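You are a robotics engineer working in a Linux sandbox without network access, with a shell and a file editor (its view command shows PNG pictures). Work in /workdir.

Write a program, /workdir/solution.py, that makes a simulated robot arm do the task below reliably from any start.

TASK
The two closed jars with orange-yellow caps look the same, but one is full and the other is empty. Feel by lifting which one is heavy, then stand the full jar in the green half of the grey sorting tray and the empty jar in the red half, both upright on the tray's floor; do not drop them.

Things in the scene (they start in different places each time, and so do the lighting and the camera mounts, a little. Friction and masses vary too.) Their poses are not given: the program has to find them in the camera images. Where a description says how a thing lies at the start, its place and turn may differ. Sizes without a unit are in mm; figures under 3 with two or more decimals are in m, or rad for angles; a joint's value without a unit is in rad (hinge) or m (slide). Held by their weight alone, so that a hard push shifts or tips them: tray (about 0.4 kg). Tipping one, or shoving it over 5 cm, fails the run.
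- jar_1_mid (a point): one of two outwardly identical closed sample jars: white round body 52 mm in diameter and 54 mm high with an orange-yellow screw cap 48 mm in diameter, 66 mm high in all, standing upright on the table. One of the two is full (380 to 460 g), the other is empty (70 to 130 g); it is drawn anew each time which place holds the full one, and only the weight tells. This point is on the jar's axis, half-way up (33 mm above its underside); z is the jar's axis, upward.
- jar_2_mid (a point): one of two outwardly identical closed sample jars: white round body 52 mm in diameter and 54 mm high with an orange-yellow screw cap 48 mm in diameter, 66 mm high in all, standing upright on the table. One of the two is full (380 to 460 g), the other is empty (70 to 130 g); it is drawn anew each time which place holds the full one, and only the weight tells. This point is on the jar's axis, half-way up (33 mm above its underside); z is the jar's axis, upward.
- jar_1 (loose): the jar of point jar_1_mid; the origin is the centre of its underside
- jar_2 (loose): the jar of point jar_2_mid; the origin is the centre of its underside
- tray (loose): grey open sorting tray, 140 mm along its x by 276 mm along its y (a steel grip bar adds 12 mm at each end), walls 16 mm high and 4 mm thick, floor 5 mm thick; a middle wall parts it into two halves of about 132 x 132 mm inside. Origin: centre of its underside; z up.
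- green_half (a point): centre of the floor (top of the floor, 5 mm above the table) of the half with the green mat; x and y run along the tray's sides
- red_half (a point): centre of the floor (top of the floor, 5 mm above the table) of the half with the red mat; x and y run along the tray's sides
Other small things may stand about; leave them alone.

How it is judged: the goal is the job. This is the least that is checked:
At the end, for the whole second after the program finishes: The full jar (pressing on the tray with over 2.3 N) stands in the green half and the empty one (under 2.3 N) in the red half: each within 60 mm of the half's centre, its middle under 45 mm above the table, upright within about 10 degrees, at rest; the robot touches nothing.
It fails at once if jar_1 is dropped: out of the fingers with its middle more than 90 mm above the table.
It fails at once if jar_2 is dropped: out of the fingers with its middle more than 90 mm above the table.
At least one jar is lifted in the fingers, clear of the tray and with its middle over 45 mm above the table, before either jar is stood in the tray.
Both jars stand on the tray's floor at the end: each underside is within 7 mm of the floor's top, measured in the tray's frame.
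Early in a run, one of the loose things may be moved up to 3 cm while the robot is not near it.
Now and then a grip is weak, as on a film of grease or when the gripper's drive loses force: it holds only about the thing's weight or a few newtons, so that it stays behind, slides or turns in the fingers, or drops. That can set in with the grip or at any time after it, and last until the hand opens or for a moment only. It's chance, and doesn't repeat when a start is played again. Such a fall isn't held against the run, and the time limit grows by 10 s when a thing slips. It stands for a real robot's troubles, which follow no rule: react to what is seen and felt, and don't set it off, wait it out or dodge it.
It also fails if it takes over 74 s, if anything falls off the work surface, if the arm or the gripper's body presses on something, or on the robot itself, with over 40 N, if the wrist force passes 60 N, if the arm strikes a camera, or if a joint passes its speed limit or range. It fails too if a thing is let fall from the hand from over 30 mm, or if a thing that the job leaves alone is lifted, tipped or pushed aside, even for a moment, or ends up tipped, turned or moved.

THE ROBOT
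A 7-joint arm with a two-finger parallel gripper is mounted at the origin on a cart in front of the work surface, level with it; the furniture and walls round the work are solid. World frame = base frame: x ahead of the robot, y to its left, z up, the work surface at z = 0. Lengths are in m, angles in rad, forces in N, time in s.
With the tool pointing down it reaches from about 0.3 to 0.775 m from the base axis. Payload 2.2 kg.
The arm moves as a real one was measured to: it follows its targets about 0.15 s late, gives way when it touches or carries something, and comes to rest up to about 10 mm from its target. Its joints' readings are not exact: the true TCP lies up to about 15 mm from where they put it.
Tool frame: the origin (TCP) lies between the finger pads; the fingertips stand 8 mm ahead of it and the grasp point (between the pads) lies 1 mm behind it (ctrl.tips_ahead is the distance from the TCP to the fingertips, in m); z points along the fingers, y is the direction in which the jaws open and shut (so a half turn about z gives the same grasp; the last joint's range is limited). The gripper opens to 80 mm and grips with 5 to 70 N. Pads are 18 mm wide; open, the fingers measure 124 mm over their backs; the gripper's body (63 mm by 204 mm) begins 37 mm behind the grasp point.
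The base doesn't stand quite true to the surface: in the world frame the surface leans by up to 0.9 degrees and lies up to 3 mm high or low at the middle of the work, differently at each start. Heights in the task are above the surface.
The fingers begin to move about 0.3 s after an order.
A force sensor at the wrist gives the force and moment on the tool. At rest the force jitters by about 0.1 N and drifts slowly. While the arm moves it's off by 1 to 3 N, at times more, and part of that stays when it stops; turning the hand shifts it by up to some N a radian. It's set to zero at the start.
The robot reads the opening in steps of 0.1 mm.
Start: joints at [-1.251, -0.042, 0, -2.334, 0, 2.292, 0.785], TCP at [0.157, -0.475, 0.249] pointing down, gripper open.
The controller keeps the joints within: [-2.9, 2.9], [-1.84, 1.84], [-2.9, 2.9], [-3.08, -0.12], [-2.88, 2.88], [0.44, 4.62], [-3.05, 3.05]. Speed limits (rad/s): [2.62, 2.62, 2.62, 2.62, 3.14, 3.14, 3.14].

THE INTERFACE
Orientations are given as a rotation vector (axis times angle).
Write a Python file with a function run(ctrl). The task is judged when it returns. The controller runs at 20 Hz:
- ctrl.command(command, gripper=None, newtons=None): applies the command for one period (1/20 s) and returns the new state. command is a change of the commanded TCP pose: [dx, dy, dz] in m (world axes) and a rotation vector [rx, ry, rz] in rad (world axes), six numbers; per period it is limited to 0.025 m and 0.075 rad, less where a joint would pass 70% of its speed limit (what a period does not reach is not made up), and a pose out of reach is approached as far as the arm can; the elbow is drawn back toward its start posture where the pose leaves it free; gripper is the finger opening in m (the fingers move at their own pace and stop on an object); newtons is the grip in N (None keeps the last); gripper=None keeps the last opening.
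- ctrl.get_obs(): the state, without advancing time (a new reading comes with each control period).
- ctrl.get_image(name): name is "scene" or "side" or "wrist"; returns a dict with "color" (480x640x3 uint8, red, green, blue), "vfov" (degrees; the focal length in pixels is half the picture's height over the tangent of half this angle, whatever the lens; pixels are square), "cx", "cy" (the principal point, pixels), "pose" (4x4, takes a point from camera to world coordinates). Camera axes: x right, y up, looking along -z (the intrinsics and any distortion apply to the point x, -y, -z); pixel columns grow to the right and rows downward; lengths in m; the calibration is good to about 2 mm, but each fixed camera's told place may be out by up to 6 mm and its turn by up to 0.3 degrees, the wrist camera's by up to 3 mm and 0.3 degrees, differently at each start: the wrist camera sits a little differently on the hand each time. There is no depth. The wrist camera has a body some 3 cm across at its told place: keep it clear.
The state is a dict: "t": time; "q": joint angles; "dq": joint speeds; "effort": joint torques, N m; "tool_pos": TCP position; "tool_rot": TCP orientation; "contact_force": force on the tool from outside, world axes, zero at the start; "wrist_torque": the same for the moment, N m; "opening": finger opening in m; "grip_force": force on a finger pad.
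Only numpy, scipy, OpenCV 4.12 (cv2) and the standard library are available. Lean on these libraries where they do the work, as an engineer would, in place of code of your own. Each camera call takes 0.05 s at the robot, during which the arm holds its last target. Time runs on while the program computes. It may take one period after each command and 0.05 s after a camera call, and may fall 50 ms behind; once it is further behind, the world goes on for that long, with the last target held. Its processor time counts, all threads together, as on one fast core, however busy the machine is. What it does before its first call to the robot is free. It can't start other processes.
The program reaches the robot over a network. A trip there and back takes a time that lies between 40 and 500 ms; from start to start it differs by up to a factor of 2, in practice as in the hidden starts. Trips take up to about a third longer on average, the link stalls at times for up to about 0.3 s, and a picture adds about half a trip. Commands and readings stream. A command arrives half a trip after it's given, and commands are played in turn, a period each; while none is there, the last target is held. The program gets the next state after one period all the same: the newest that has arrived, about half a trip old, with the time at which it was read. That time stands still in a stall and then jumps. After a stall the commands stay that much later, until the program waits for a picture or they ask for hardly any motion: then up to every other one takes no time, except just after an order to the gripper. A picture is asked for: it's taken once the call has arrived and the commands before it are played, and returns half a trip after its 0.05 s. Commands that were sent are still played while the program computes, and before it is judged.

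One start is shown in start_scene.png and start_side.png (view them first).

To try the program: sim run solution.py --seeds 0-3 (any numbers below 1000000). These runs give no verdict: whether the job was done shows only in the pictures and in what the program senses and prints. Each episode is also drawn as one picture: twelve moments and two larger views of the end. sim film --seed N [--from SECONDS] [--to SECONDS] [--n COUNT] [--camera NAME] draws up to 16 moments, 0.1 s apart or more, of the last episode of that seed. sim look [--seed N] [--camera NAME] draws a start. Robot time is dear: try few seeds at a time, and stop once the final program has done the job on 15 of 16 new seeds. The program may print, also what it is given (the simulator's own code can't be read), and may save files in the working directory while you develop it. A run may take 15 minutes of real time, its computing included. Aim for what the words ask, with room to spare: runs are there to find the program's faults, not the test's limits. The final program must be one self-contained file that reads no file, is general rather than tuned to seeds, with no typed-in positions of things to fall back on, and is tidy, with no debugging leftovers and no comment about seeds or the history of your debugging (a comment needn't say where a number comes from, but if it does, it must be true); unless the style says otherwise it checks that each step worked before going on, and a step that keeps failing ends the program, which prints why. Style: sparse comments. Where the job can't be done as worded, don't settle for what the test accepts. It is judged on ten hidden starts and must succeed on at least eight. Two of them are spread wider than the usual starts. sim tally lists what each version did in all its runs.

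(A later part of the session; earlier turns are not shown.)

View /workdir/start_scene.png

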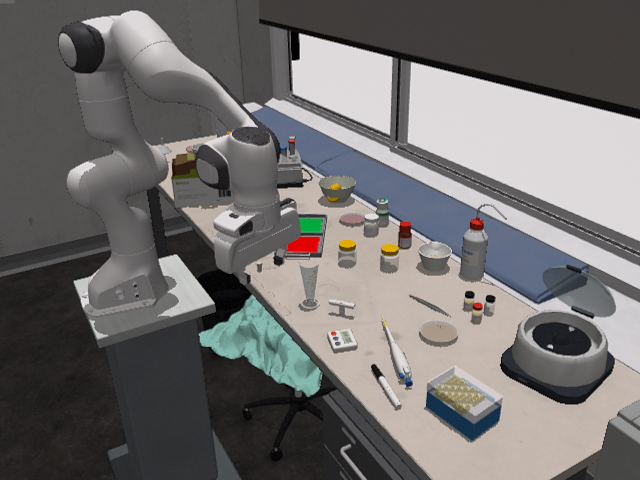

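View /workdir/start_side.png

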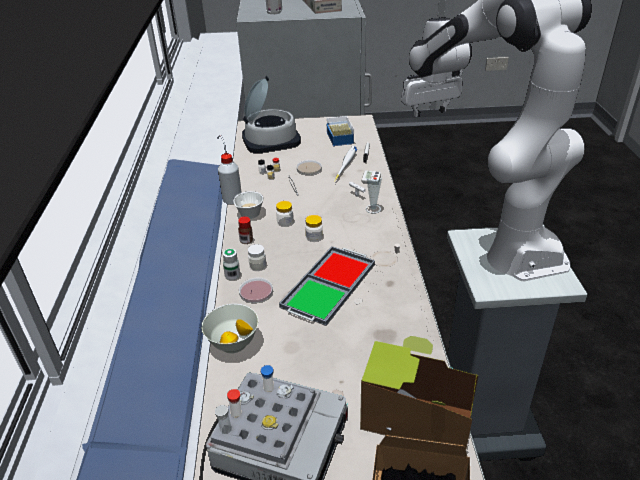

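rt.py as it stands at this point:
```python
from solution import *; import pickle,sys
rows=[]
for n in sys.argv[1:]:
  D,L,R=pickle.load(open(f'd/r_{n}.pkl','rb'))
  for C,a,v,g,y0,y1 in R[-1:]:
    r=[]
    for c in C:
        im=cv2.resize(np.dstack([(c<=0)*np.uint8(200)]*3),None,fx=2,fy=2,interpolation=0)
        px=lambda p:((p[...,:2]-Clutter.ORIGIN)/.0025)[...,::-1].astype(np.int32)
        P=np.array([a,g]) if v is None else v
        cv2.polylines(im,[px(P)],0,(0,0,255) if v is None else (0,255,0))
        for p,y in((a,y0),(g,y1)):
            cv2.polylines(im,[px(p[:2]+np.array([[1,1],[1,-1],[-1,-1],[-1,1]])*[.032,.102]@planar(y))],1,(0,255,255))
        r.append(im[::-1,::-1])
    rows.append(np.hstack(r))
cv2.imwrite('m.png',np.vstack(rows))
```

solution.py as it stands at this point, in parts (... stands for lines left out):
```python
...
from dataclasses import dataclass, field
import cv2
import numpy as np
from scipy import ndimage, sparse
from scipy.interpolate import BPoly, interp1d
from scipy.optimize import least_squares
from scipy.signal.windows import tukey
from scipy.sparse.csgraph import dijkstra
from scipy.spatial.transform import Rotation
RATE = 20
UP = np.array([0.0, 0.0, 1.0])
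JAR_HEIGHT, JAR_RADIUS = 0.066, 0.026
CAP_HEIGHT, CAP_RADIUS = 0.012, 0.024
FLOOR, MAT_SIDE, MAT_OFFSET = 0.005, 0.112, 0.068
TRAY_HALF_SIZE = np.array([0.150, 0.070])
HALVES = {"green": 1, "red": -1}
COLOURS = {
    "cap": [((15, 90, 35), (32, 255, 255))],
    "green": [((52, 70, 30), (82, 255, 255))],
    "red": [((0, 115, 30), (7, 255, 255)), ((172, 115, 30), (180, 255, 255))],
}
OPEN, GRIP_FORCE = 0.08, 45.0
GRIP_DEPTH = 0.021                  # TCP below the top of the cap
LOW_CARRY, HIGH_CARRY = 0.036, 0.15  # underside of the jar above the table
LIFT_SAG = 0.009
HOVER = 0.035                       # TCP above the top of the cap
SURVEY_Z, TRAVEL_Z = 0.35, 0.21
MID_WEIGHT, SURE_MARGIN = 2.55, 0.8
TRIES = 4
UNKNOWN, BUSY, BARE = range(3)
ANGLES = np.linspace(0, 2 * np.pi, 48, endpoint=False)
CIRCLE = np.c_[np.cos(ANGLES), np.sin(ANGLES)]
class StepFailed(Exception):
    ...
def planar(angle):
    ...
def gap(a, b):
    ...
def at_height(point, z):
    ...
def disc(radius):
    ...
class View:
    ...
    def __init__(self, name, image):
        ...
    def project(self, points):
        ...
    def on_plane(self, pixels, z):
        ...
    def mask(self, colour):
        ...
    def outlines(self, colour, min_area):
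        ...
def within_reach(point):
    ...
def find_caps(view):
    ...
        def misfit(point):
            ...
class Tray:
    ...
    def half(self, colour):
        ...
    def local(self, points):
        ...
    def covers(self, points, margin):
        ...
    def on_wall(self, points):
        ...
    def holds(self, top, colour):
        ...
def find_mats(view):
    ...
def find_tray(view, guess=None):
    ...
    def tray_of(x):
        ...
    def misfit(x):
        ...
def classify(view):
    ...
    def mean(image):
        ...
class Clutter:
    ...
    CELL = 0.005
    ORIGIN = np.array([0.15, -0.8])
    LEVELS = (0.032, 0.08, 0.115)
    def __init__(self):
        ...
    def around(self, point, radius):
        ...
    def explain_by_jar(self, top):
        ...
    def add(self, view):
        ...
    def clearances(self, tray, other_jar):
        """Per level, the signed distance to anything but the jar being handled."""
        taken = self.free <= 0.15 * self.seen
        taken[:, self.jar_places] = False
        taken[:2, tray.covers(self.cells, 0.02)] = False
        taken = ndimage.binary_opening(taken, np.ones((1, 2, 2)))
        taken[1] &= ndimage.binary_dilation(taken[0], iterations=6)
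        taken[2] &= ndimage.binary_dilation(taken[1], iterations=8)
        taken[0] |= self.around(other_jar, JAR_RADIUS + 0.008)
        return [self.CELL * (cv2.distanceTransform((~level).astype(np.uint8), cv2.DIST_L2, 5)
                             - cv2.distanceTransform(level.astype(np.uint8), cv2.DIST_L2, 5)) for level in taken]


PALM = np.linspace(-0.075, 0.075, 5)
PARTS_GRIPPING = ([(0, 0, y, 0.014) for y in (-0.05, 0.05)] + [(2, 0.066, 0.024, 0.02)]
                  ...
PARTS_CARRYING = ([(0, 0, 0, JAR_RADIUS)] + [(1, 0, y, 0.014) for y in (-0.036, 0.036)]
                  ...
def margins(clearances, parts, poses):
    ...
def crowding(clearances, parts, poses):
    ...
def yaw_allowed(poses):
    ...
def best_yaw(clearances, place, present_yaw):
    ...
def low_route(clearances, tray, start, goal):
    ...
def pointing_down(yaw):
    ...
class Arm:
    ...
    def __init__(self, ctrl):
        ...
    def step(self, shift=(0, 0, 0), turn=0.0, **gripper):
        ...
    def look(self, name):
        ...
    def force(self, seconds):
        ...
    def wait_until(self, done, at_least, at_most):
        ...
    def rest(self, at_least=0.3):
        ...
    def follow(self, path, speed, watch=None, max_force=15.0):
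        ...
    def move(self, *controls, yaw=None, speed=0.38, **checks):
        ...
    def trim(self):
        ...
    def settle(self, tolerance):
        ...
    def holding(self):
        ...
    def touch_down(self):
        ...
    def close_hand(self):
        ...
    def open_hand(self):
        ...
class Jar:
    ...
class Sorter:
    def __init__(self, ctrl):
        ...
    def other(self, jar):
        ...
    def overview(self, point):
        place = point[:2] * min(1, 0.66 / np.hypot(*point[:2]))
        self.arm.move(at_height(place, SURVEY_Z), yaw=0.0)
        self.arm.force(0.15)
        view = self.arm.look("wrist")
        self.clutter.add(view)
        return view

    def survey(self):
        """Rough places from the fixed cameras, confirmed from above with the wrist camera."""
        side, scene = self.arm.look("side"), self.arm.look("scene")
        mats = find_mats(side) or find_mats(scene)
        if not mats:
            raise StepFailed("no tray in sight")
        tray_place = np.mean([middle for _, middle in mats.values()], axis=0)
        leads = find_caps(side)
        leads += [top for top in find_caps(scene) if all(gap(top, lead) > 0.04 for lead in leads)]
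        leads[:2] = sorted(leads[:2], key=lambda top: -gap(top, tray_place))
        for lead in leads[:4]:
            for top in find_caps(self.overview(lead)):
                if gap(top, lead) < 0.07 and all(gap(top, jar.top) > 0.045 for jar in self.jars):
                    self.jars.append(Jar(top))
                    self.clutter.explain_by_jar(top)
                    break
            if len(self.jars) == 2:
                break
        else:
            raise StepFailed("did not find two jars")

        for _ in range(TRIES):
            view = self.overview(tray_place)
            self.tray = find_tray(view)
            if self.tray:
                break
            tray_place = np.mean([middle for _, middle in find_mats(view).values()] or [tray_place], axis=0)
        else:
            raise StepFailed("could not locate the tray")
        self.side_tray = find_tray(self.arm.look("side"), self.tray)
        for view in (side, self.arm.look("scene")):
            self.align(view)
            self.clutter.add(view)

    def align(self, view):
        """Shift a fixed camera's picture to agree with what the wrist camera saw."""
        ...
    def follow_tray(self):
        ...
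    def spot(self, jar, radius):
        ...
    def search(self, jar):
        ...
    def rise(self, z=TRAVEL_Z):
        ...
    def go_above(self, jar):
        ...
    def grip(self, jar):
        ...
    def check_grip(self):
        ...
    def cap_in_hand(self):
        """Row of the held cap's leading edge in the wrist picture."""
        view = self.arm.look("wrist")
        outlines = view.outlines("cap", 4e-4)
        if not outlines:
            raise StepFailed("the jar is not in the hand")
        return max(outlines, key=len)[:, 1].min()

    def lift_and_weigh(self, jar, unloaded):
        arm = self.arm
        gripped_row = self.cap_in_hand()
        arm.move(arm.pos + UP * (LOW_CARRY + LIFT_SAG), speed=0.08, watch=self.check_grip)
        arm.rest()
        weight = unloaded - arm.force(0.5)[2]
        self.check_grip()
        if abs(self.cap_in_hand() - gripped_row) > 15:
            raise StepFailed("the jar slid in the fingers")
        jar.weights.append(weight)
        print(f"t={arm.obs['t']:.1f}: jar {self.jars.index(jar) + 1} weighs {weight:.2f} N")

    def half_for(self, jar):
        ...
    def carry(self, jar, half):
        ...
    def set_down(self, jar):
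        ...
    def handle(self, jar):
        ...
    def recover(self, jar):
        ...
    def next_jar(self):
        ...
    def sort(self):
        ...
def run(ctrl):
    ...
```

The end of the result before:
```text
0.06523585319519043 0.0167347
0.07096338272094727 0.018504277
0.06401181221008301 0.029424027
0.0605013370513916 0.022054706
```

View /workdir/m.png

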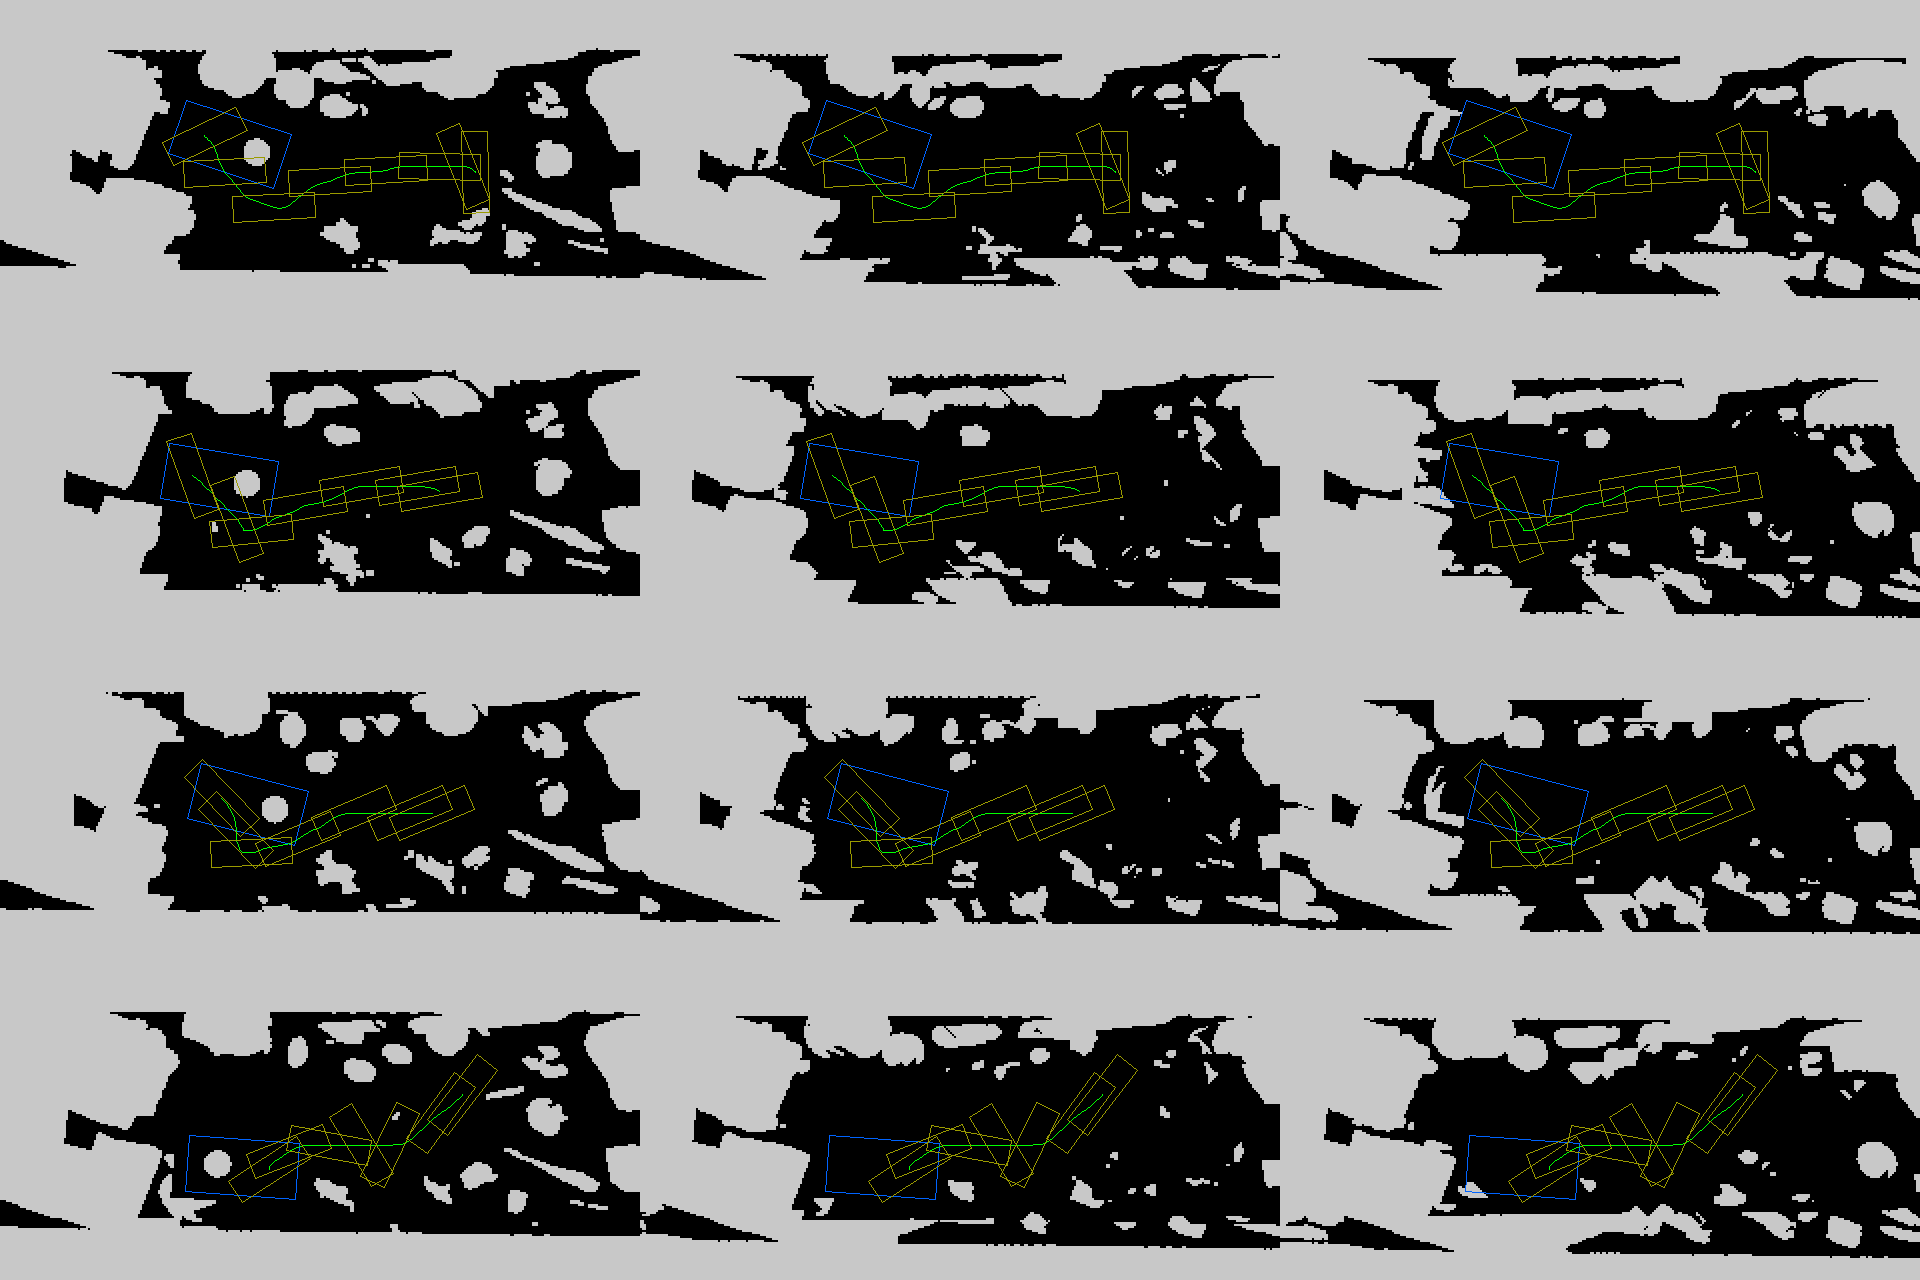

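```bash
cd /workdir; cat solution.py wrap.py > dev.py; sim run dev.py --seeds 6-13 | grep -v -e '  row' -e 'picture'
```

```text
seed 6: ran (41.31 s, 0.1 s of it while the program computed)
  peaks (forces smoothed over 0.04 s; joint_speed as a share of its limit): {'wrist_N': 17.25, 'joint_speed': 0.48}
  printed:
      spot 7.4 True [ 0.5811 -0.1545  0.0767] [-302. -137.] dz -4.4
      spot 9.5 True [ 0.5813 -0.1521  0.0761] [-300. -136.] dz -5.0
    t=14.3: jar 2 weighs 4.51 N
    route ('low', 18, array([-0.1, -0.5]))
      spot 22.3 True [0.6028 0.2335 0.0815] [63. -2.] dz 0.5
      spot 25.6 True [ 0.4916 -0.4346  0.0769] [-594. -167.] dz -4.2
      spot 26.9 True [ 0.4935 -0.4324  0.0773] [-592. -167.] dz -3.7
    t=30.8: jar 1 weighs 1.22 N
    route ('low', 38, array([1., 1.]))
      spot 39.7 True [0.5495 0.1074 0.0809] [-74.  -4.] dz -0.1
    done: 1.22 N jar in the red half, 4.51 N jar in the green half
    d/r_59442.pkl
seed 7: ran (43.02 s, 0.49 s of it while the program computed)
  peaks (forces smoothed over 0.04 s; joint_speed as a share of its limit): {'wrist_N': 13.43, 'joint_speed': 0.4}
  printed:
      spot 7.5 True [0.4749 0.0017 0.0743] [-214.  -32.] dz -7.3
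      spot 9.0 True [0.475  0.0043 0.0737] [-212.  -31.] dz -7.9
    t=13.3: jar 2 weighs 1.11 N
    route ('low', 38, array([0., 0.]))
      spot 19.4 True [0.4985 0.1463 0.0801] [-71.  -2.] dz -1.5
      spot 22.3 True [ 0.5231 -0.4129  0.0712] [-584. -225.] dz -10.3
      spot 26.9 True [ 0.5251 -0.4132  0.0715] [-584. -227.] dz -10.1
    t=31.5: jar 1 weighs 4.14 N
    route ('low', 11, array([-1.6, -0.8]))
      spot 41.4 True [0.5459 0.2662 0.0828] [59. -3.] dz 1.2
    done: 4.14 N jar in the green half, 1.11 N jar in the red half
    d/r_57516.pkl
seed 8: ran (40.53 s, 0.05 s of it while the program computed)
  peaks (forces smoothed over 0.04 s; joint_speed as a share of its limit): {'wrist_N': 13.96, 'joint_speed': 0.58}
  printed:
      spot 7.2 True [ 0.5579 -0.0416  0.0726] [-250. -109.] dz -2.6
      spot 8.6 True [ 0.5577 -0.0389  0.0719] [-247. -109.] dz -3.3
    t=12.7: jar 2 weighs 3.83 N
    route ('low', 11, array([ 0. , -0.8]))
      spot 19.9 True [0.4172 0.2583 0.0753] [63. -0.] dz 0.1
      spot 23.1 True [ 0.4998 -0.3812  0.0738] [-582.  -16.] dz -1.4
      spot 25.6 True [ 0.5009 -0.3793  0.074 ] [-580.  -17.] dz -1.2
    t=31.1: jar 1 weighs 1.25 N
    route ('low', 35, array([0.8, 0.4]))
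      spot 39.0 True [0.4337 0.1209 0.0749] [-75.  -2.] dz -0.3
    done: 1.25 N jar in the red half, 3.83 N jar in the green half
    d/r_61434.pkl
seed 9: ran (38.53 s, 0.11 s of it while the program computed)
  peaks (forces smoothed over 0.04 s; joint_speed as a share of its limit): {'wrist_N': 11.46, 'joint_speed': 0.43}
  printed:
      spot 7.4 True [ 0.4285 -0.0159  0.0715] [-245.  112.] dz -2.7
      spot 8.9 True [ 0.428  -0.0132  0.0709] [-242.  113.] dz -3.3
    t=12.8: jar 2 weighs 4.12 N
    route ('low', 10, array([ 0. , -0.2]))
      spot 19.8 True [0.5273 0.2967 0.0744] [63.  1.] dz 0.2
      spot 22.7 True [ 0.644  -0.2426  0.073 ] [-480.  -94.] dz -1.2
      spot 24.2 True [ 0.6446 -0.2406  0.0733] [-478.  -95.] dz -0.8
    t=29.1: jar 1 weighs 1.47 N
    route ('low', -5, array([0.3, 0.3]))
      spot 36.9 True [0.5352 0.1583 0.0744] [-75.  -2.] dz 0.3
    done: 1.47 N jar in the red half, 4.12 N jar in the green half
    d/r_60947.pkl
seed 10: ran (47.22 s, 0.12 s of it while the program computed)
  peaks (forces smoothed over 0.04 s; joint_speed as a share of its limit): {'wrist_N': 10.47, 'joint_speed': 0.27}
  printed:
      spot 7.2 True [ 0.4751 -0.1918  0.072 ] [-305.  -78.] dz -5.4
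      spot 8.7 True [ 0.4758 -0.1896  0.0714] [-303.  -78.] dz -5.9
    t=12.8: jar 2: the jar slid in the fingers
      spot 17.1 True [ 0.4749 -0.1882  0.0719] [-302.  -77.] dz -5.4
      spot 17.1 True [ 0.4749 -0.1882  0.0719] [-302.  -77.] dz -5.5
      spot 18.3 True [ 0.4751 -0.1875  0.0715] [-301.  -77.] dz -5.8
    t=22.3: jar 2: the jar slid in the fingers
      spot 26.4 True [ 0.4742 -0.187   0.0718] [-301.  -76.] dz -5.5
      spot 26.4 True [ 0.4742 -0.187   0.0718] [-301.  -76.] dz -5.5
      spot 27.7 True [ 0.4744 -0.1863  0.0716] [-301.  -75.] dz -5.7
    t=31.8: jar 2: the jar slid in the fingers
      spot 36.2 True [ 0.4728 -0.1863  0.0719] [-301.  -74.] dz -5.4
      spot 36.2 True [ 0.4728 -0.1863  0.072 ] [-301.  -74.] dz -5.4
      spot 37.4 True [ 0.4729 -0.1856  0.0716] [-301.  -74.] dz -5.7
    t=41.5: jar 2: the jar slid in the fingers
      spot 45.7 True [ 0.4716 -0.1859  0.072 ] [-301.  -73.] dz -5.3
    stopped: the jar slid in the fingers
    d/r_60543.pkl
seed 11: ran (43.11 s, 0.13 s of it while the program computed)
  peaks (forces smoothed over 0.04 s; joint_speed as a share of its limit): {'wrist_N': 17.86, 'joint_speed': 0.46}
  printed:
      spot 7.4 True [ 0.465  -0.0087  0.0675] [-203.   99.] dz -4.6
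      spot 8.8 True [ 0.4644 -0.0055  0.0663] [-200.  101.] dz -5.8
    t=12.9: jar 2 weighs 4.11 N
    route ('low', -6, array([ 0.6, -0.8]))
      spot 20.6 True [0.6179 0.227  0.0726] [61.  1.] dz 0.6
      spot 23.8 True [ 0.4981 -0.4285  0.0711] [-605.  -25.] dz -1.0
      spot 26.2 True [ 0.4992 -0.4277  0.0712] [-604.  -26.] dz -0.9
    t=30.9: jar 1 weighs 1.04 N
    route ('low', 14, array([-2. ,  0.4]))
      spot 41.4 True [0.5908 0.0936 0.0721] [-76.  -1.] dz 0.0
    done: 1.04 N jar in the red half, 4.11 N jar in the green half
    d/r_57985.pkl
seed 12: ran (43.66 s, 0.16 s of it while the program computed)
  peaks (forces smoothed over 0.04 s; joint_speed as a share of its limit): {'wrist_N': 15.91, 'joint_speed': 0.38}
  printed:
      spot 8.3 True [ 0.44   -0.2274  0.0742] [-473.  224.] dz -3.6
      spot 9.8 True [ 0.4404 -0.2255  0.0742] [-471.  224.] dz -3.7
    t=14.0: jar 2 weighs 0.99 N
    route ('low', 0, array([-1.2,  0. ]))
      spot 23.0 True [0.6293 0.1894 0.0789] [-73.   1.] dz 1.1
      spot 25.7 True [ 0.5294 -0.2581  0.0763] [-511.  137.] dz -1.5
      spot 27.2 True [ 0.5304 -0.2564  0.0765] [-509.  136.] dz -1.3
    t=31.7: jar 1 weighs 3.95 N
    route HIGH
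      spot 42.1 True [0.6186 0.3237 0.0787] [62.  0.] dz 0.9
    done: 3.95 N jar in the green half, 0.99 N jar in the red half
    d/r_59327.pkl
seed 13: ran (42.44 s, 0.11 s of it while the program computed)
  peaks (forces smoothed over 0.04 s; joint_speed as a share of its limit): {'wrist_N': 16.95, 'joint_speed': 0.51}
  printed:
      spot 7.2 True [ 0.4118 -0.2262  0.0721] [-340.   84.] dz -5.2
      spot 8.7 True [ 0.4126 -0.2236  0.0724] [-337.   84.] dz -4.9
    t=12.7: jar 2 weighs 1.29 N
    route ('low', 39, array([0., 0.]))
      spot 19.9 True [0.5354 0.0249 0.0773] [-73.  -2.] dz 0.0
      spot 23.0 True [ 0.6002 -0.3517  0.0736] [-437. -120.] dz -3.7
      spot 25.5 True [ 0.6013 -0.3496  0.0734] [-434. -121.] dz -3.9
    t=30.6: jar 1 weighs 4.41 N
    route ('low', 17, array([-2.2, -0.2]))
      spot 40.8 True [0.553  0.1557 0.0785] [59. -0.] dz 1.2
    done: 4.41 N jar in the green half, 1.29 N jar in the red half
    d/r_61644.pkl
8 run
```

```bash
cd /workdir; cat > rt.py <<'E'
from solution import *; import pickle,sys,time
import solution
class U(pickle.Unpickler):
    def find_class(s,m,n): return Tray if n=='Tray' else super().find_class(m,n)
def load(n): return U(open(f'd/r_{n}.pkl','rb')).load()
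if __name__=='__main__':
  rows=[]
  for a in sys.argv[1:]:
    n,k=a.split(':'); D,L,R=load(n); C,start,P,goal,tray=R[int(k)]; r=[]
    if P is None: P=np.array([start,np.r_[goal[:2],0]])
    m=margins(C,PARTS_CARRYING,P); print(a,(m.min(0)*1e3).round().astype(int),m.min(1).argmin())
    for c in C:
        im=cv2.resize(np.dstack([(c<=0)*np.uint8(200)]*3),None,fx=2,fy=2,interpolation=0)
        px=lambda p:((p[...,:2]-Clutter.ORIGIN)/.0025)[...,::-1].astype(np.int32)
        cv2.polylines(im,[px(tray.centre[:2]+np.array([[1,1],[1,-1],[-1,-1],[-1,1]])*[.138,.07]@planar(tray.angle))],1,(255,100,0))
        cv2.polylines(im,[px(P)],0,(0,255,0))
        for p in [*P[::12],P[-1]]: cv2.polylines(im,[px(p[:2]+np.array([[1,1],[1,-1],[-1,-1],[-1,1]])*[.032,.102]@planar(p[2]))],1,(0,155,155))
        r.append(im[::-1,::-1])
    rows.append(np.hstack(r))
  cv2.imwrite('m.png',np.vstack(rows))
E
python3 rt.py 60947:1 57985:0 59327:0 59327:1 61434:0
python3 -c "
from rt import *
D,L,R=load(60543)
for i in (9,10): print([(len(o),o[:,1].min()) for o in View(*D[i][:2]).outlines('cap',4e-4)])
E=load(59327)[0];F=load(60947)[0]
im=lambda d:d[1]['color'][...,::-1]
cv2.imwrite('m2.png',np.vstack([np.hstack([im(D[i]) for i in (8,9,10)]),np.hstack([im(E[i]) for i in (1,3,4)]),np.hstack([im(F[i]) for i in (0,2,-6)])]))"
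```

View /workdir/m.png

View /workdir/m2.png

```text
60947:1 [-5 -5 -5 -5 -5 -5 -3  0  9 17 25 34 46 51 48 46 47 47 47 47 48 50 54 60
 64 72 76 76 79 74 71 68 66 66 69 71 74 69 56 49 44 41 39 39 39 39 39 39] 3
57985:0 [ 37  37  37  37  38  40  44  52  62  73  82  90  97 104 111 117 118 120
 121 122 119 113 107 103 104 100  95  94  93  87  78  67  54  40  26  14
   4  -2  -5  -6  -6  -6  -6  -6  -6] 4
59327:0 [28 28 28 29 29 31 34 39 43 45 45 45 41 36 30 25 22 20 22 23 27 31 33 40
 49 59 69 77 83 80 78 75 70 64 55 44 33 24 19 16 15 16 16 14 15  7  5  6
  3  1  0  0  0  0  0] 3
59327:1 [ 75 -18] 4
61434:0 [46 46 46 46 47 47 48 50 52 52 51 50 50 48 47 46 45 46 50 55 54 55 55 58
 61 64 70 77 83 84 79 73 65 56 48 38 27 19 14 12 11 11 11 11 11] 8
[(577, np.float64(310.0)), (837, np.float64(0.0))]
[(583, np.float64(310.0)), (534, np.float64(29.0))]
```

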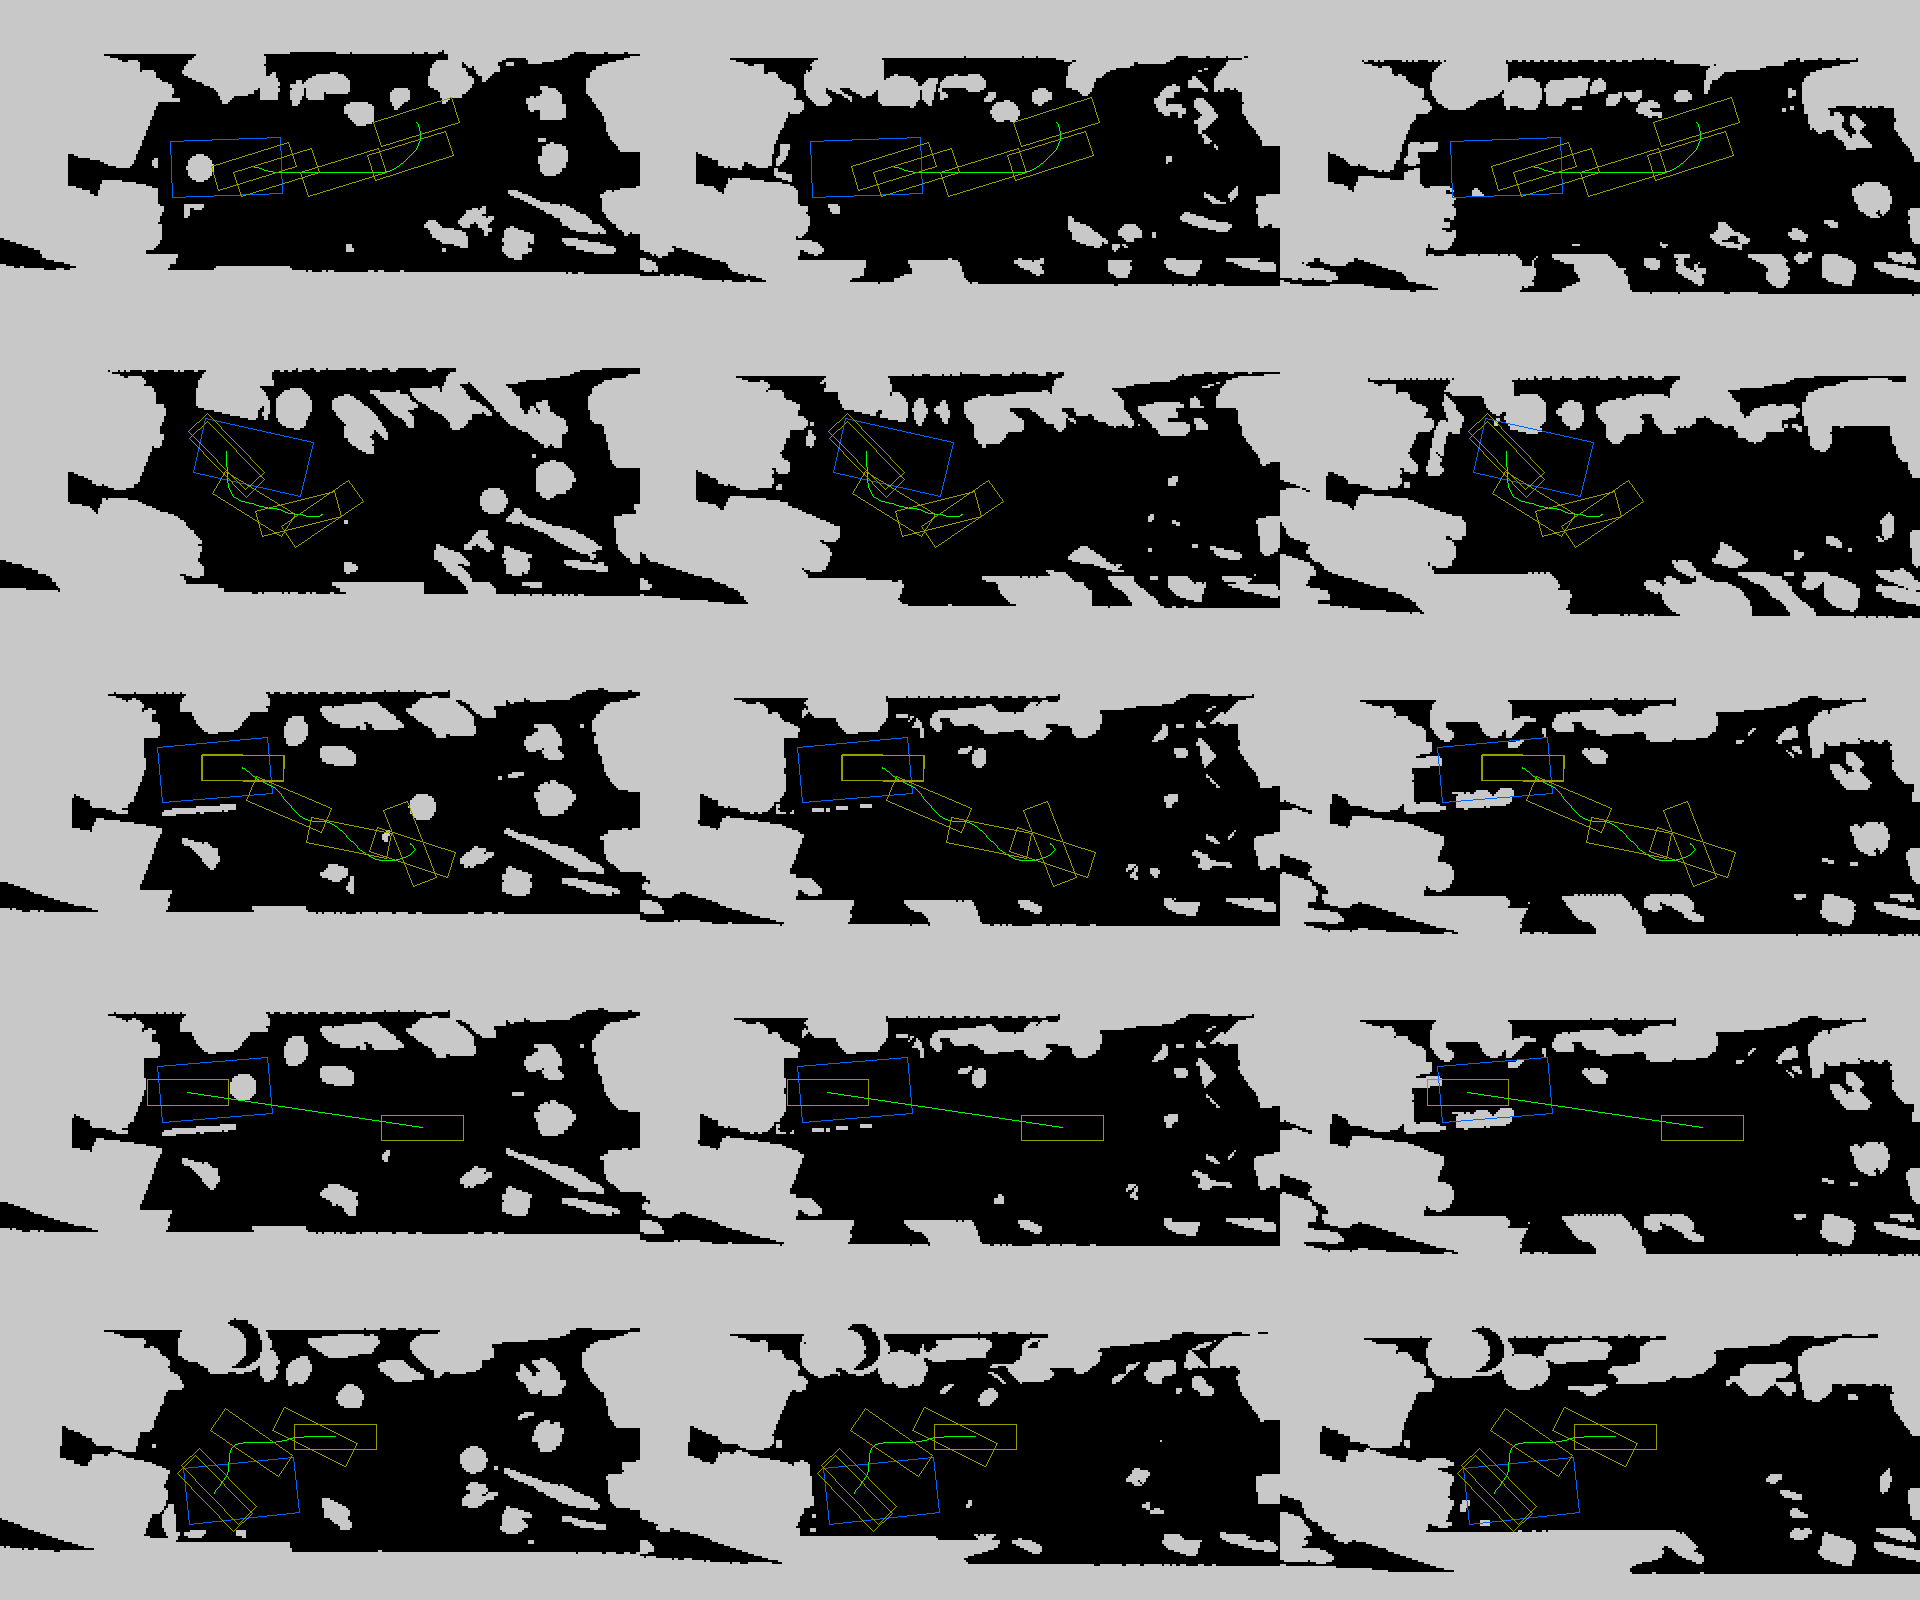

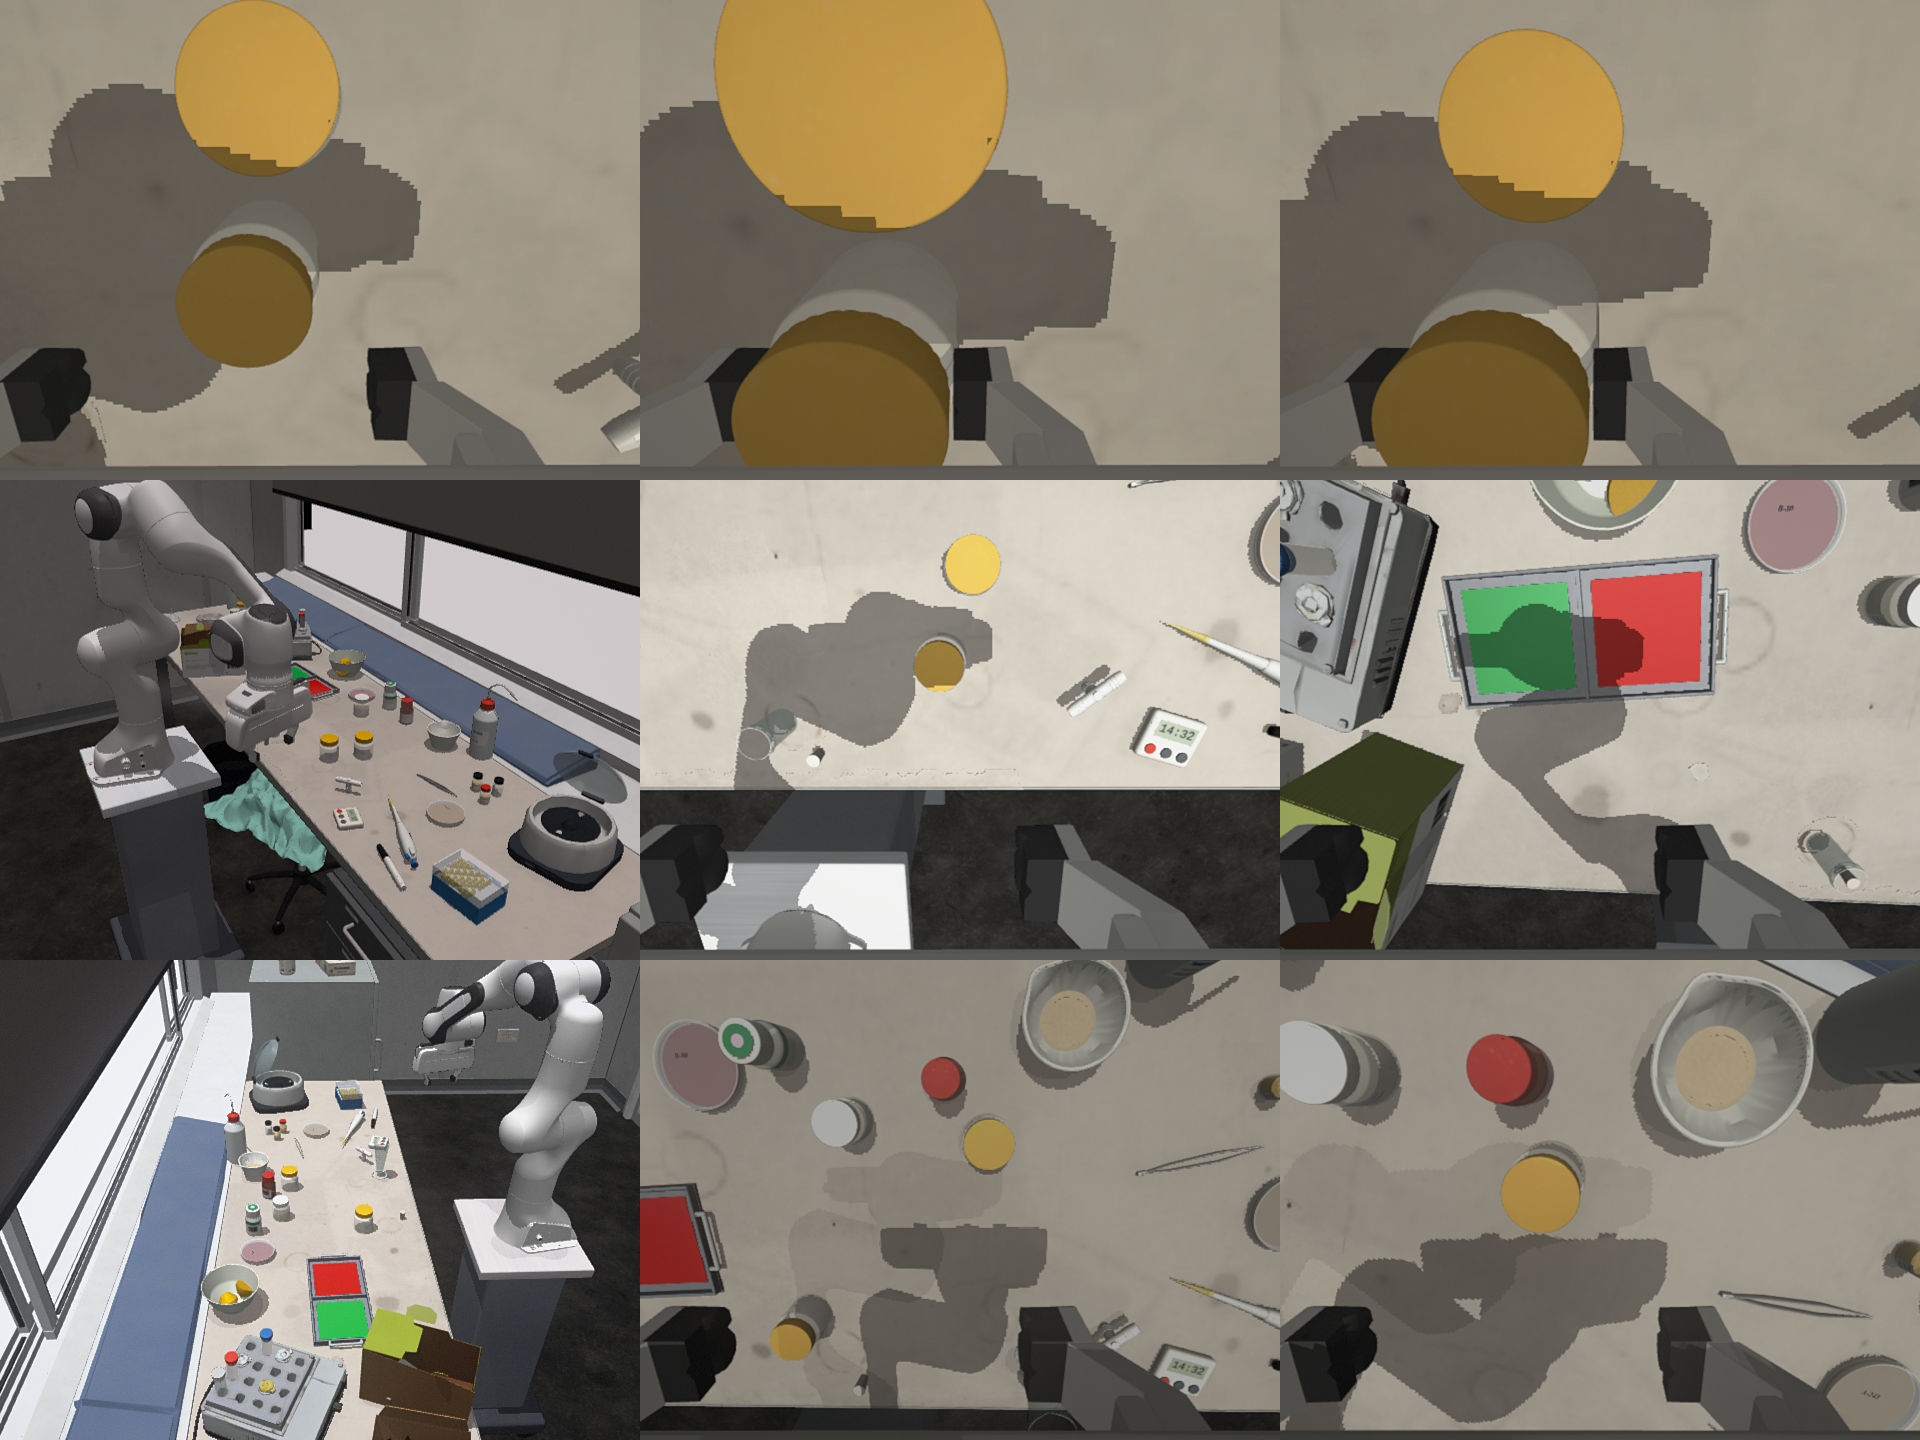

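```bash
cd /workdir; cat > e2.py <<'E'
exec(open('ed.py').read())
between('        outlines = view.outlines("cap", 4e-4)\n','    def lift_and','''        inside = view.project(self.arm.obs["tool_pos"] + np.r_[0.012 * planar(self.arm.yaw)[0], GRIP_DEPTH])
        for outline in view.outlines("cap", 4e-4):
            if cv2.pointPolygonTest(outline.astype(np.float32), tuple(inside), False) > 0:
                return outline[:, 1].min()
        raise StepFailed("the jar is not in the hand")

''')
rep("        taken[:2, tray.covers(self.cells, 0.02)] = False\n","        taken[:2, tray.covers(self.cells, 0.02)] = False\n        taken[2, tray.covers(self.cells, 0.008)] = False\n")
between("            for top in find_caps(self.overview(lead)):","            if len(self.jars) == 2","""            tops = [top for top in find_caps(self.overview(lead))
                    if gap(top, lead) < 0.15 and all(gap(top, jar.top) > 0.045 for jar in self.jars)]
            if tops:
                self.jars.append(Jar(min(tops, key=lambda top: gap(top, lead))))
                self.clutter.explain_by_jar(self.jars[-1].top)
""")
rep('''            self.clutter.add(view)

    def align''','''            self.clutter.add(view)
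        far_half = max(map(self.tray.half, HALVES), key=lambda point: gap(point, self.jars[0].top))
        self.overview(far_half + 0.5 * (far_half - self.tray.centre))

    def align''')
save()
w=open('wrap.py').read()
w=w.replace("    finally:\n","    finally:\n        p.get_image('side'); p.get_image('scene')\n")
open('wrap.py','w').write(w)
E
python3 e2.py
cat > inj.py <<'E'

_cg=Sorter.check_grip; _st={'done':0}
def _chk(s):
    a=s.arm; k=sum(len(j.weights) for j in s.jars)
    if _st['done']==0 and k==1 and gap(a.pos,s.jars[[len(j.weights) for j in s.jars].index(1)].top)>.06: go=True
    elif _st['done']==1 and k>=2 and all(j.weights for j in s.jars) and s.tray.on_wall(a.pos) : go=True
    else: go=False
    if go:
        _st['done']+=1; print('INJECT',a.obs['t'],s.tray.local(a.pos).round(3)); a.ctrl.pend=[.056,None,None,None,0.0]
    _cg(s)
Sorter.check_grip=_chk
_cm=_P.command
def _cmd(s,cmd,**k):
    if getattr(s,'pend',None):
        g=s.pend.pop(0)
        if g is not None: k['gripper']=g
    return _cm(s,cmd,**k)
_P.command=_cmd
E
cat solution.py wrap.py inj.py > devi.py; sim run devi.py --seeds 10-13 | grep -v -e '  row'
```

```text
seed 10: ran (34.75 s)
  peaks (forces smoothed over 0.04 s; joint_speed as a share of its limit): {'wrist_N': 16.95, 'joint_speed': 0.33}
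  printed:
      spot 8.4 True [ 0.4752 -0.1917  0.0719] [-305.  -78.] dz -5.4
      spot 9.8 True [ 0.4759 -0.1895  0.0714] [-303.  -78.] dz -5.9
    t=12.8: jar 2: the grip is weak
      spot 16.8 True [ 0.4759 -0.1891  0.0719] [-302.  -78.] dz -5.4
      spot 16.8 True [ 0.4759 -0.1891  0.0719] [-302.  -78.] dz -5.5
      spot 18.0 True [ 0.476  -0.1883  0.0714] [-302.  -78.] dz -5.9
    t=22.0: jar 2 weighs 4.37 N
    route ('low', 13, array([0., 0.]))
    INJECT 22.85 [-0.251 -0.04 ]
    t=23.7: jar 2: the jar slipped out
      spot 26.5 False [ 0.4959 -0.0371  0.0714] [-157.  -29.] dz -5.9
      spot 27.9 False [ 0.4959 -0.0371  0.0714] [-157.  -29.] dz -5.9
      spot 29.4 False [ 0.4959 -0.0371  0.0714] [-157.  -29.] dz -5.9
    t=29.4: jar 2: no upright jar where it was last seen
      spot 31.2 False [0.3999 0.0498 0.066 ] [-123.   96.] dz -11.3
      spot 32.4 False [0.3999 0.0498 0.066 ] [-123.   96.] dz -11.3
    t=32.4: jar 2: no upright jar where it was last seen
    stopped: no upright jar where it was last seen
    d/r_60543.pkl
seed 11: ran (27.0 s)
  peaks (forces smoothed over 0.04 s; joint_speed as a share of its limit): {'wrist_N': 4.62, 'joint_speed': 0.45}
  printed:
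      spot 8.5 True [ 0.4648 -0.0086  0.0672] [-203.   99.] dz -4.9
      spot 9.9 True [ 0.4643 -0.0054  0.0663] [-199.  101.] dz -5.8
    t=13.9: jar 2 weighs 4.05 N
    route ('low', 8, array([ 0.6, -0.6]))
    INJECT 14.9583 [-0.136  0.114]
    t=15.4: jar 2: the grip is weak
      spot 18.7 False [0.4696 0.0812 0.0663] [-114.  114.] dz -5.8
      spot 20.3 False [0.4696 0.0812 0.0663] [-114.  114.] dz -5.8
      spot 21.6 False [0.4696 0.0812 0.0663] [-114.  114.] dz -5.8
    t=21.6: jar 2: no upright jar where it was last seen
      spot 21.6 False [0.4696 0.0812 0.0663] [-114.  114.] dz -5.8
      spot 23.2 False [0.4696 0.0812 0.0663] [-114.  114.] dz -5.8
    t=23.2: jar 2: no upright jar where it was last seen
      spot 23.2 False [0.4696 0.0812 0.0663] [-114.  114.] dz -5.8
      spot 24.7 False [0.4696 0.0812 0.0663] [-114.  114.] dz -5.8
    t=24.7: jar 2: no upright jar where it was last seen
    stopped: no upright jar where it was last seen
    d/r_57985.pkl
seed 12: ran (66.48 s, 0.05 s of it while the program computed)
  peaks (forces smoothed over 0.04 s; joint_speed as a share of its limit): {'wrist_N': 16.28, 'joint_speed': 0.39}
  printed:
      spot 9.5 True [ 0.44   -0.227   0.0739] [-472.  224.] dz -3.9
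      spot 11.7 True [ 0.4404 -0.2255  0.0741] [-471.  224.] dz -3.7
    t=16.0: jar 2 weighs 0.98 N
    route ('low', 15, array([-1.2,  0. ]))
    INJECT 17.7667 [-0.421  0.261]
    t=18.2: jar 2: the grip is weak
      spot 21.2 False [ 0.405  -0.1505  0.0741] [-393.  253.] dz -3.7
      spot 22.8 True [ 0.4024 -0.0903  0.0717] [-333.  250.] dz -6.1
      spot 25.1 True [ 0.4038 -0.0877  0.0718] [-330.  249.] dz -6.0
    t=29.1: jar 2 weighs 1.25 N
    route ('low', 8, array([-0.2,  0. ]))
      spot 37.5 True [0.6306 0.1908 0.079 ] [-72.  -0.] dz 1.2
      spot 40.2 True [ 0.5295 -0.2578  0.0762] [-510.  138.] dz -1.6
      spot 41.9 True [ 0.5306 -0.2561  0.0766] [-509.  136.] dz -1.2
    t=46.1: jar 1 weighs 4.19 N
    route ('low', 12, array([0. , 0.4]))
    INJECT 49.2167 [-0.087  0.106]
    t=50.2: jar 1: the jar slipped out
      spot 53.7 False [0.5781 0.2412 0.0766] [-17.  48.] dz -1.2
      spot 55.7 False [0.5781 0.2412 0.0766] [-17.  48.] dz -1.2
      spot 57.1 False [0.5781 0.2412 0.0766] [-17.  48.] dz -1.2
    t=57.1: jar 1: no upright jar where it was last seen
      spot 59.1 False [0.5781 0.2412 0.0766] [-17.  48.] dz -1.2
      spot 60.4 False [0.5781 0.2412 0.0766] [-17.  48.] dz -1.2
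    t=60.4: jar 1: no upright jar where it was last seen
      spot 62.5 False [0.5781 0.2412 0.0766] [-17.  48.] dz -1.2
      spot 63.8 False [0.5781 0.2412 0.0766] [-17.  48.] dz -1.2
    t=63.8: jar 1: no upright jar where it was last seen
    stopped: no upright jar where it was last seen
    d/r_59327.pkl
seed 13: ran (60.76 s, 0.05 s of it while the program computed)
  peaks (forces smoothed over 0.04 s; joint_speed as a share of its limit): {'wrist_N': 12.55, 'joint_speed': 0.51}
  printed:
      spot 8.5 True [ 0.4118 -0.226   0.072 ] [-339.   84.] dz -5.2
      spot 10.8 True [ 0.4122 -0.2238  0.0725] [-337.   84.] dz -4.8
    t=15.0: jar 2 weighs 1.60 N
    route ('low', 37, array([-0.3, -0.3]))
    INJECT 15.8583 [-0.285  0.047]
    t=16.3: jar 2: the grip is weak
      spot 19.6 True [ 0.4653 -0.136   0.0728] [-243.   45.] dz -4.5
      spot 21.2 True [ 0.465  -0.1376  0.0731] [-244.   45.] dz -4.2
      spot 22.6 True [ 0.4651 -0.135   0.0726] [-242.   45.] dz -4.7
    t=26.7: jar 2 weighs 0.93 N
    route ('low', 48, array([-0.3, -0.3]))
      spot 32.8 True [0.534  0.0245 0.0773] [-74.  -0.] dz -0.0
      spot 35.6 True [ 0.6001 -0.3518  0.0738] [-437. -120.] dz -3.5
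      spot 37.9 True [ 0.6013 -0.3496  0.0733] [-434. -121.] dz -4.0
    t=43.1: jar 1 weighs 4.15 N
    route ('low', 13, array([-2.2,  0. ]))
    INJECT 46.575 [-0.183  0.043]
    t=47.4: jar 1: the jar slipped out
      spot 51.4 False [0.4683 0.0134 0.0733] [-94.  63.] dz -4.0
      spot 53.1 False [0.4683 0.0134 0.0733] [-94.  63.] dz -4.0
      spot 54.2 False [0.4683 0.0134 0.0733] [-94.  63.] dz -4.0
    t=54.2: jar 1: no upright jar where it was last seen
      spot 55.9 False [0.4859 0.1217 0.066 ] [15. 61.] dz -11.3
      spot 57.1 False [0.4859 0.1217 0.066 ] [15. 61.] dz -11.3
    t=57.1: jar 1: no upright jar where it was last seen
      spot 57.1 False [0.4859 0.1217 0.066 ] [15. 61.] dz -11.3
      spot 58.5 False [0.4859 0.1217 0.066 ] [15. 61.] dz -11.3
    t=58.5: jar 1: no upright jar where it was last seen
    stopped: no upright jar where it was last seen
    d/r_61644.pkl
seed 10 drawn, picture: /workdir/pics/film_28_10.png
seed 11 drawn, picture: /workdir/pics/film_28_11.png
seed 12 drawn, picture: /workdir/pics/film_28_12.png
seed 13 drawn, picture: /workdir/pics/film_28_13.png
4 run
```

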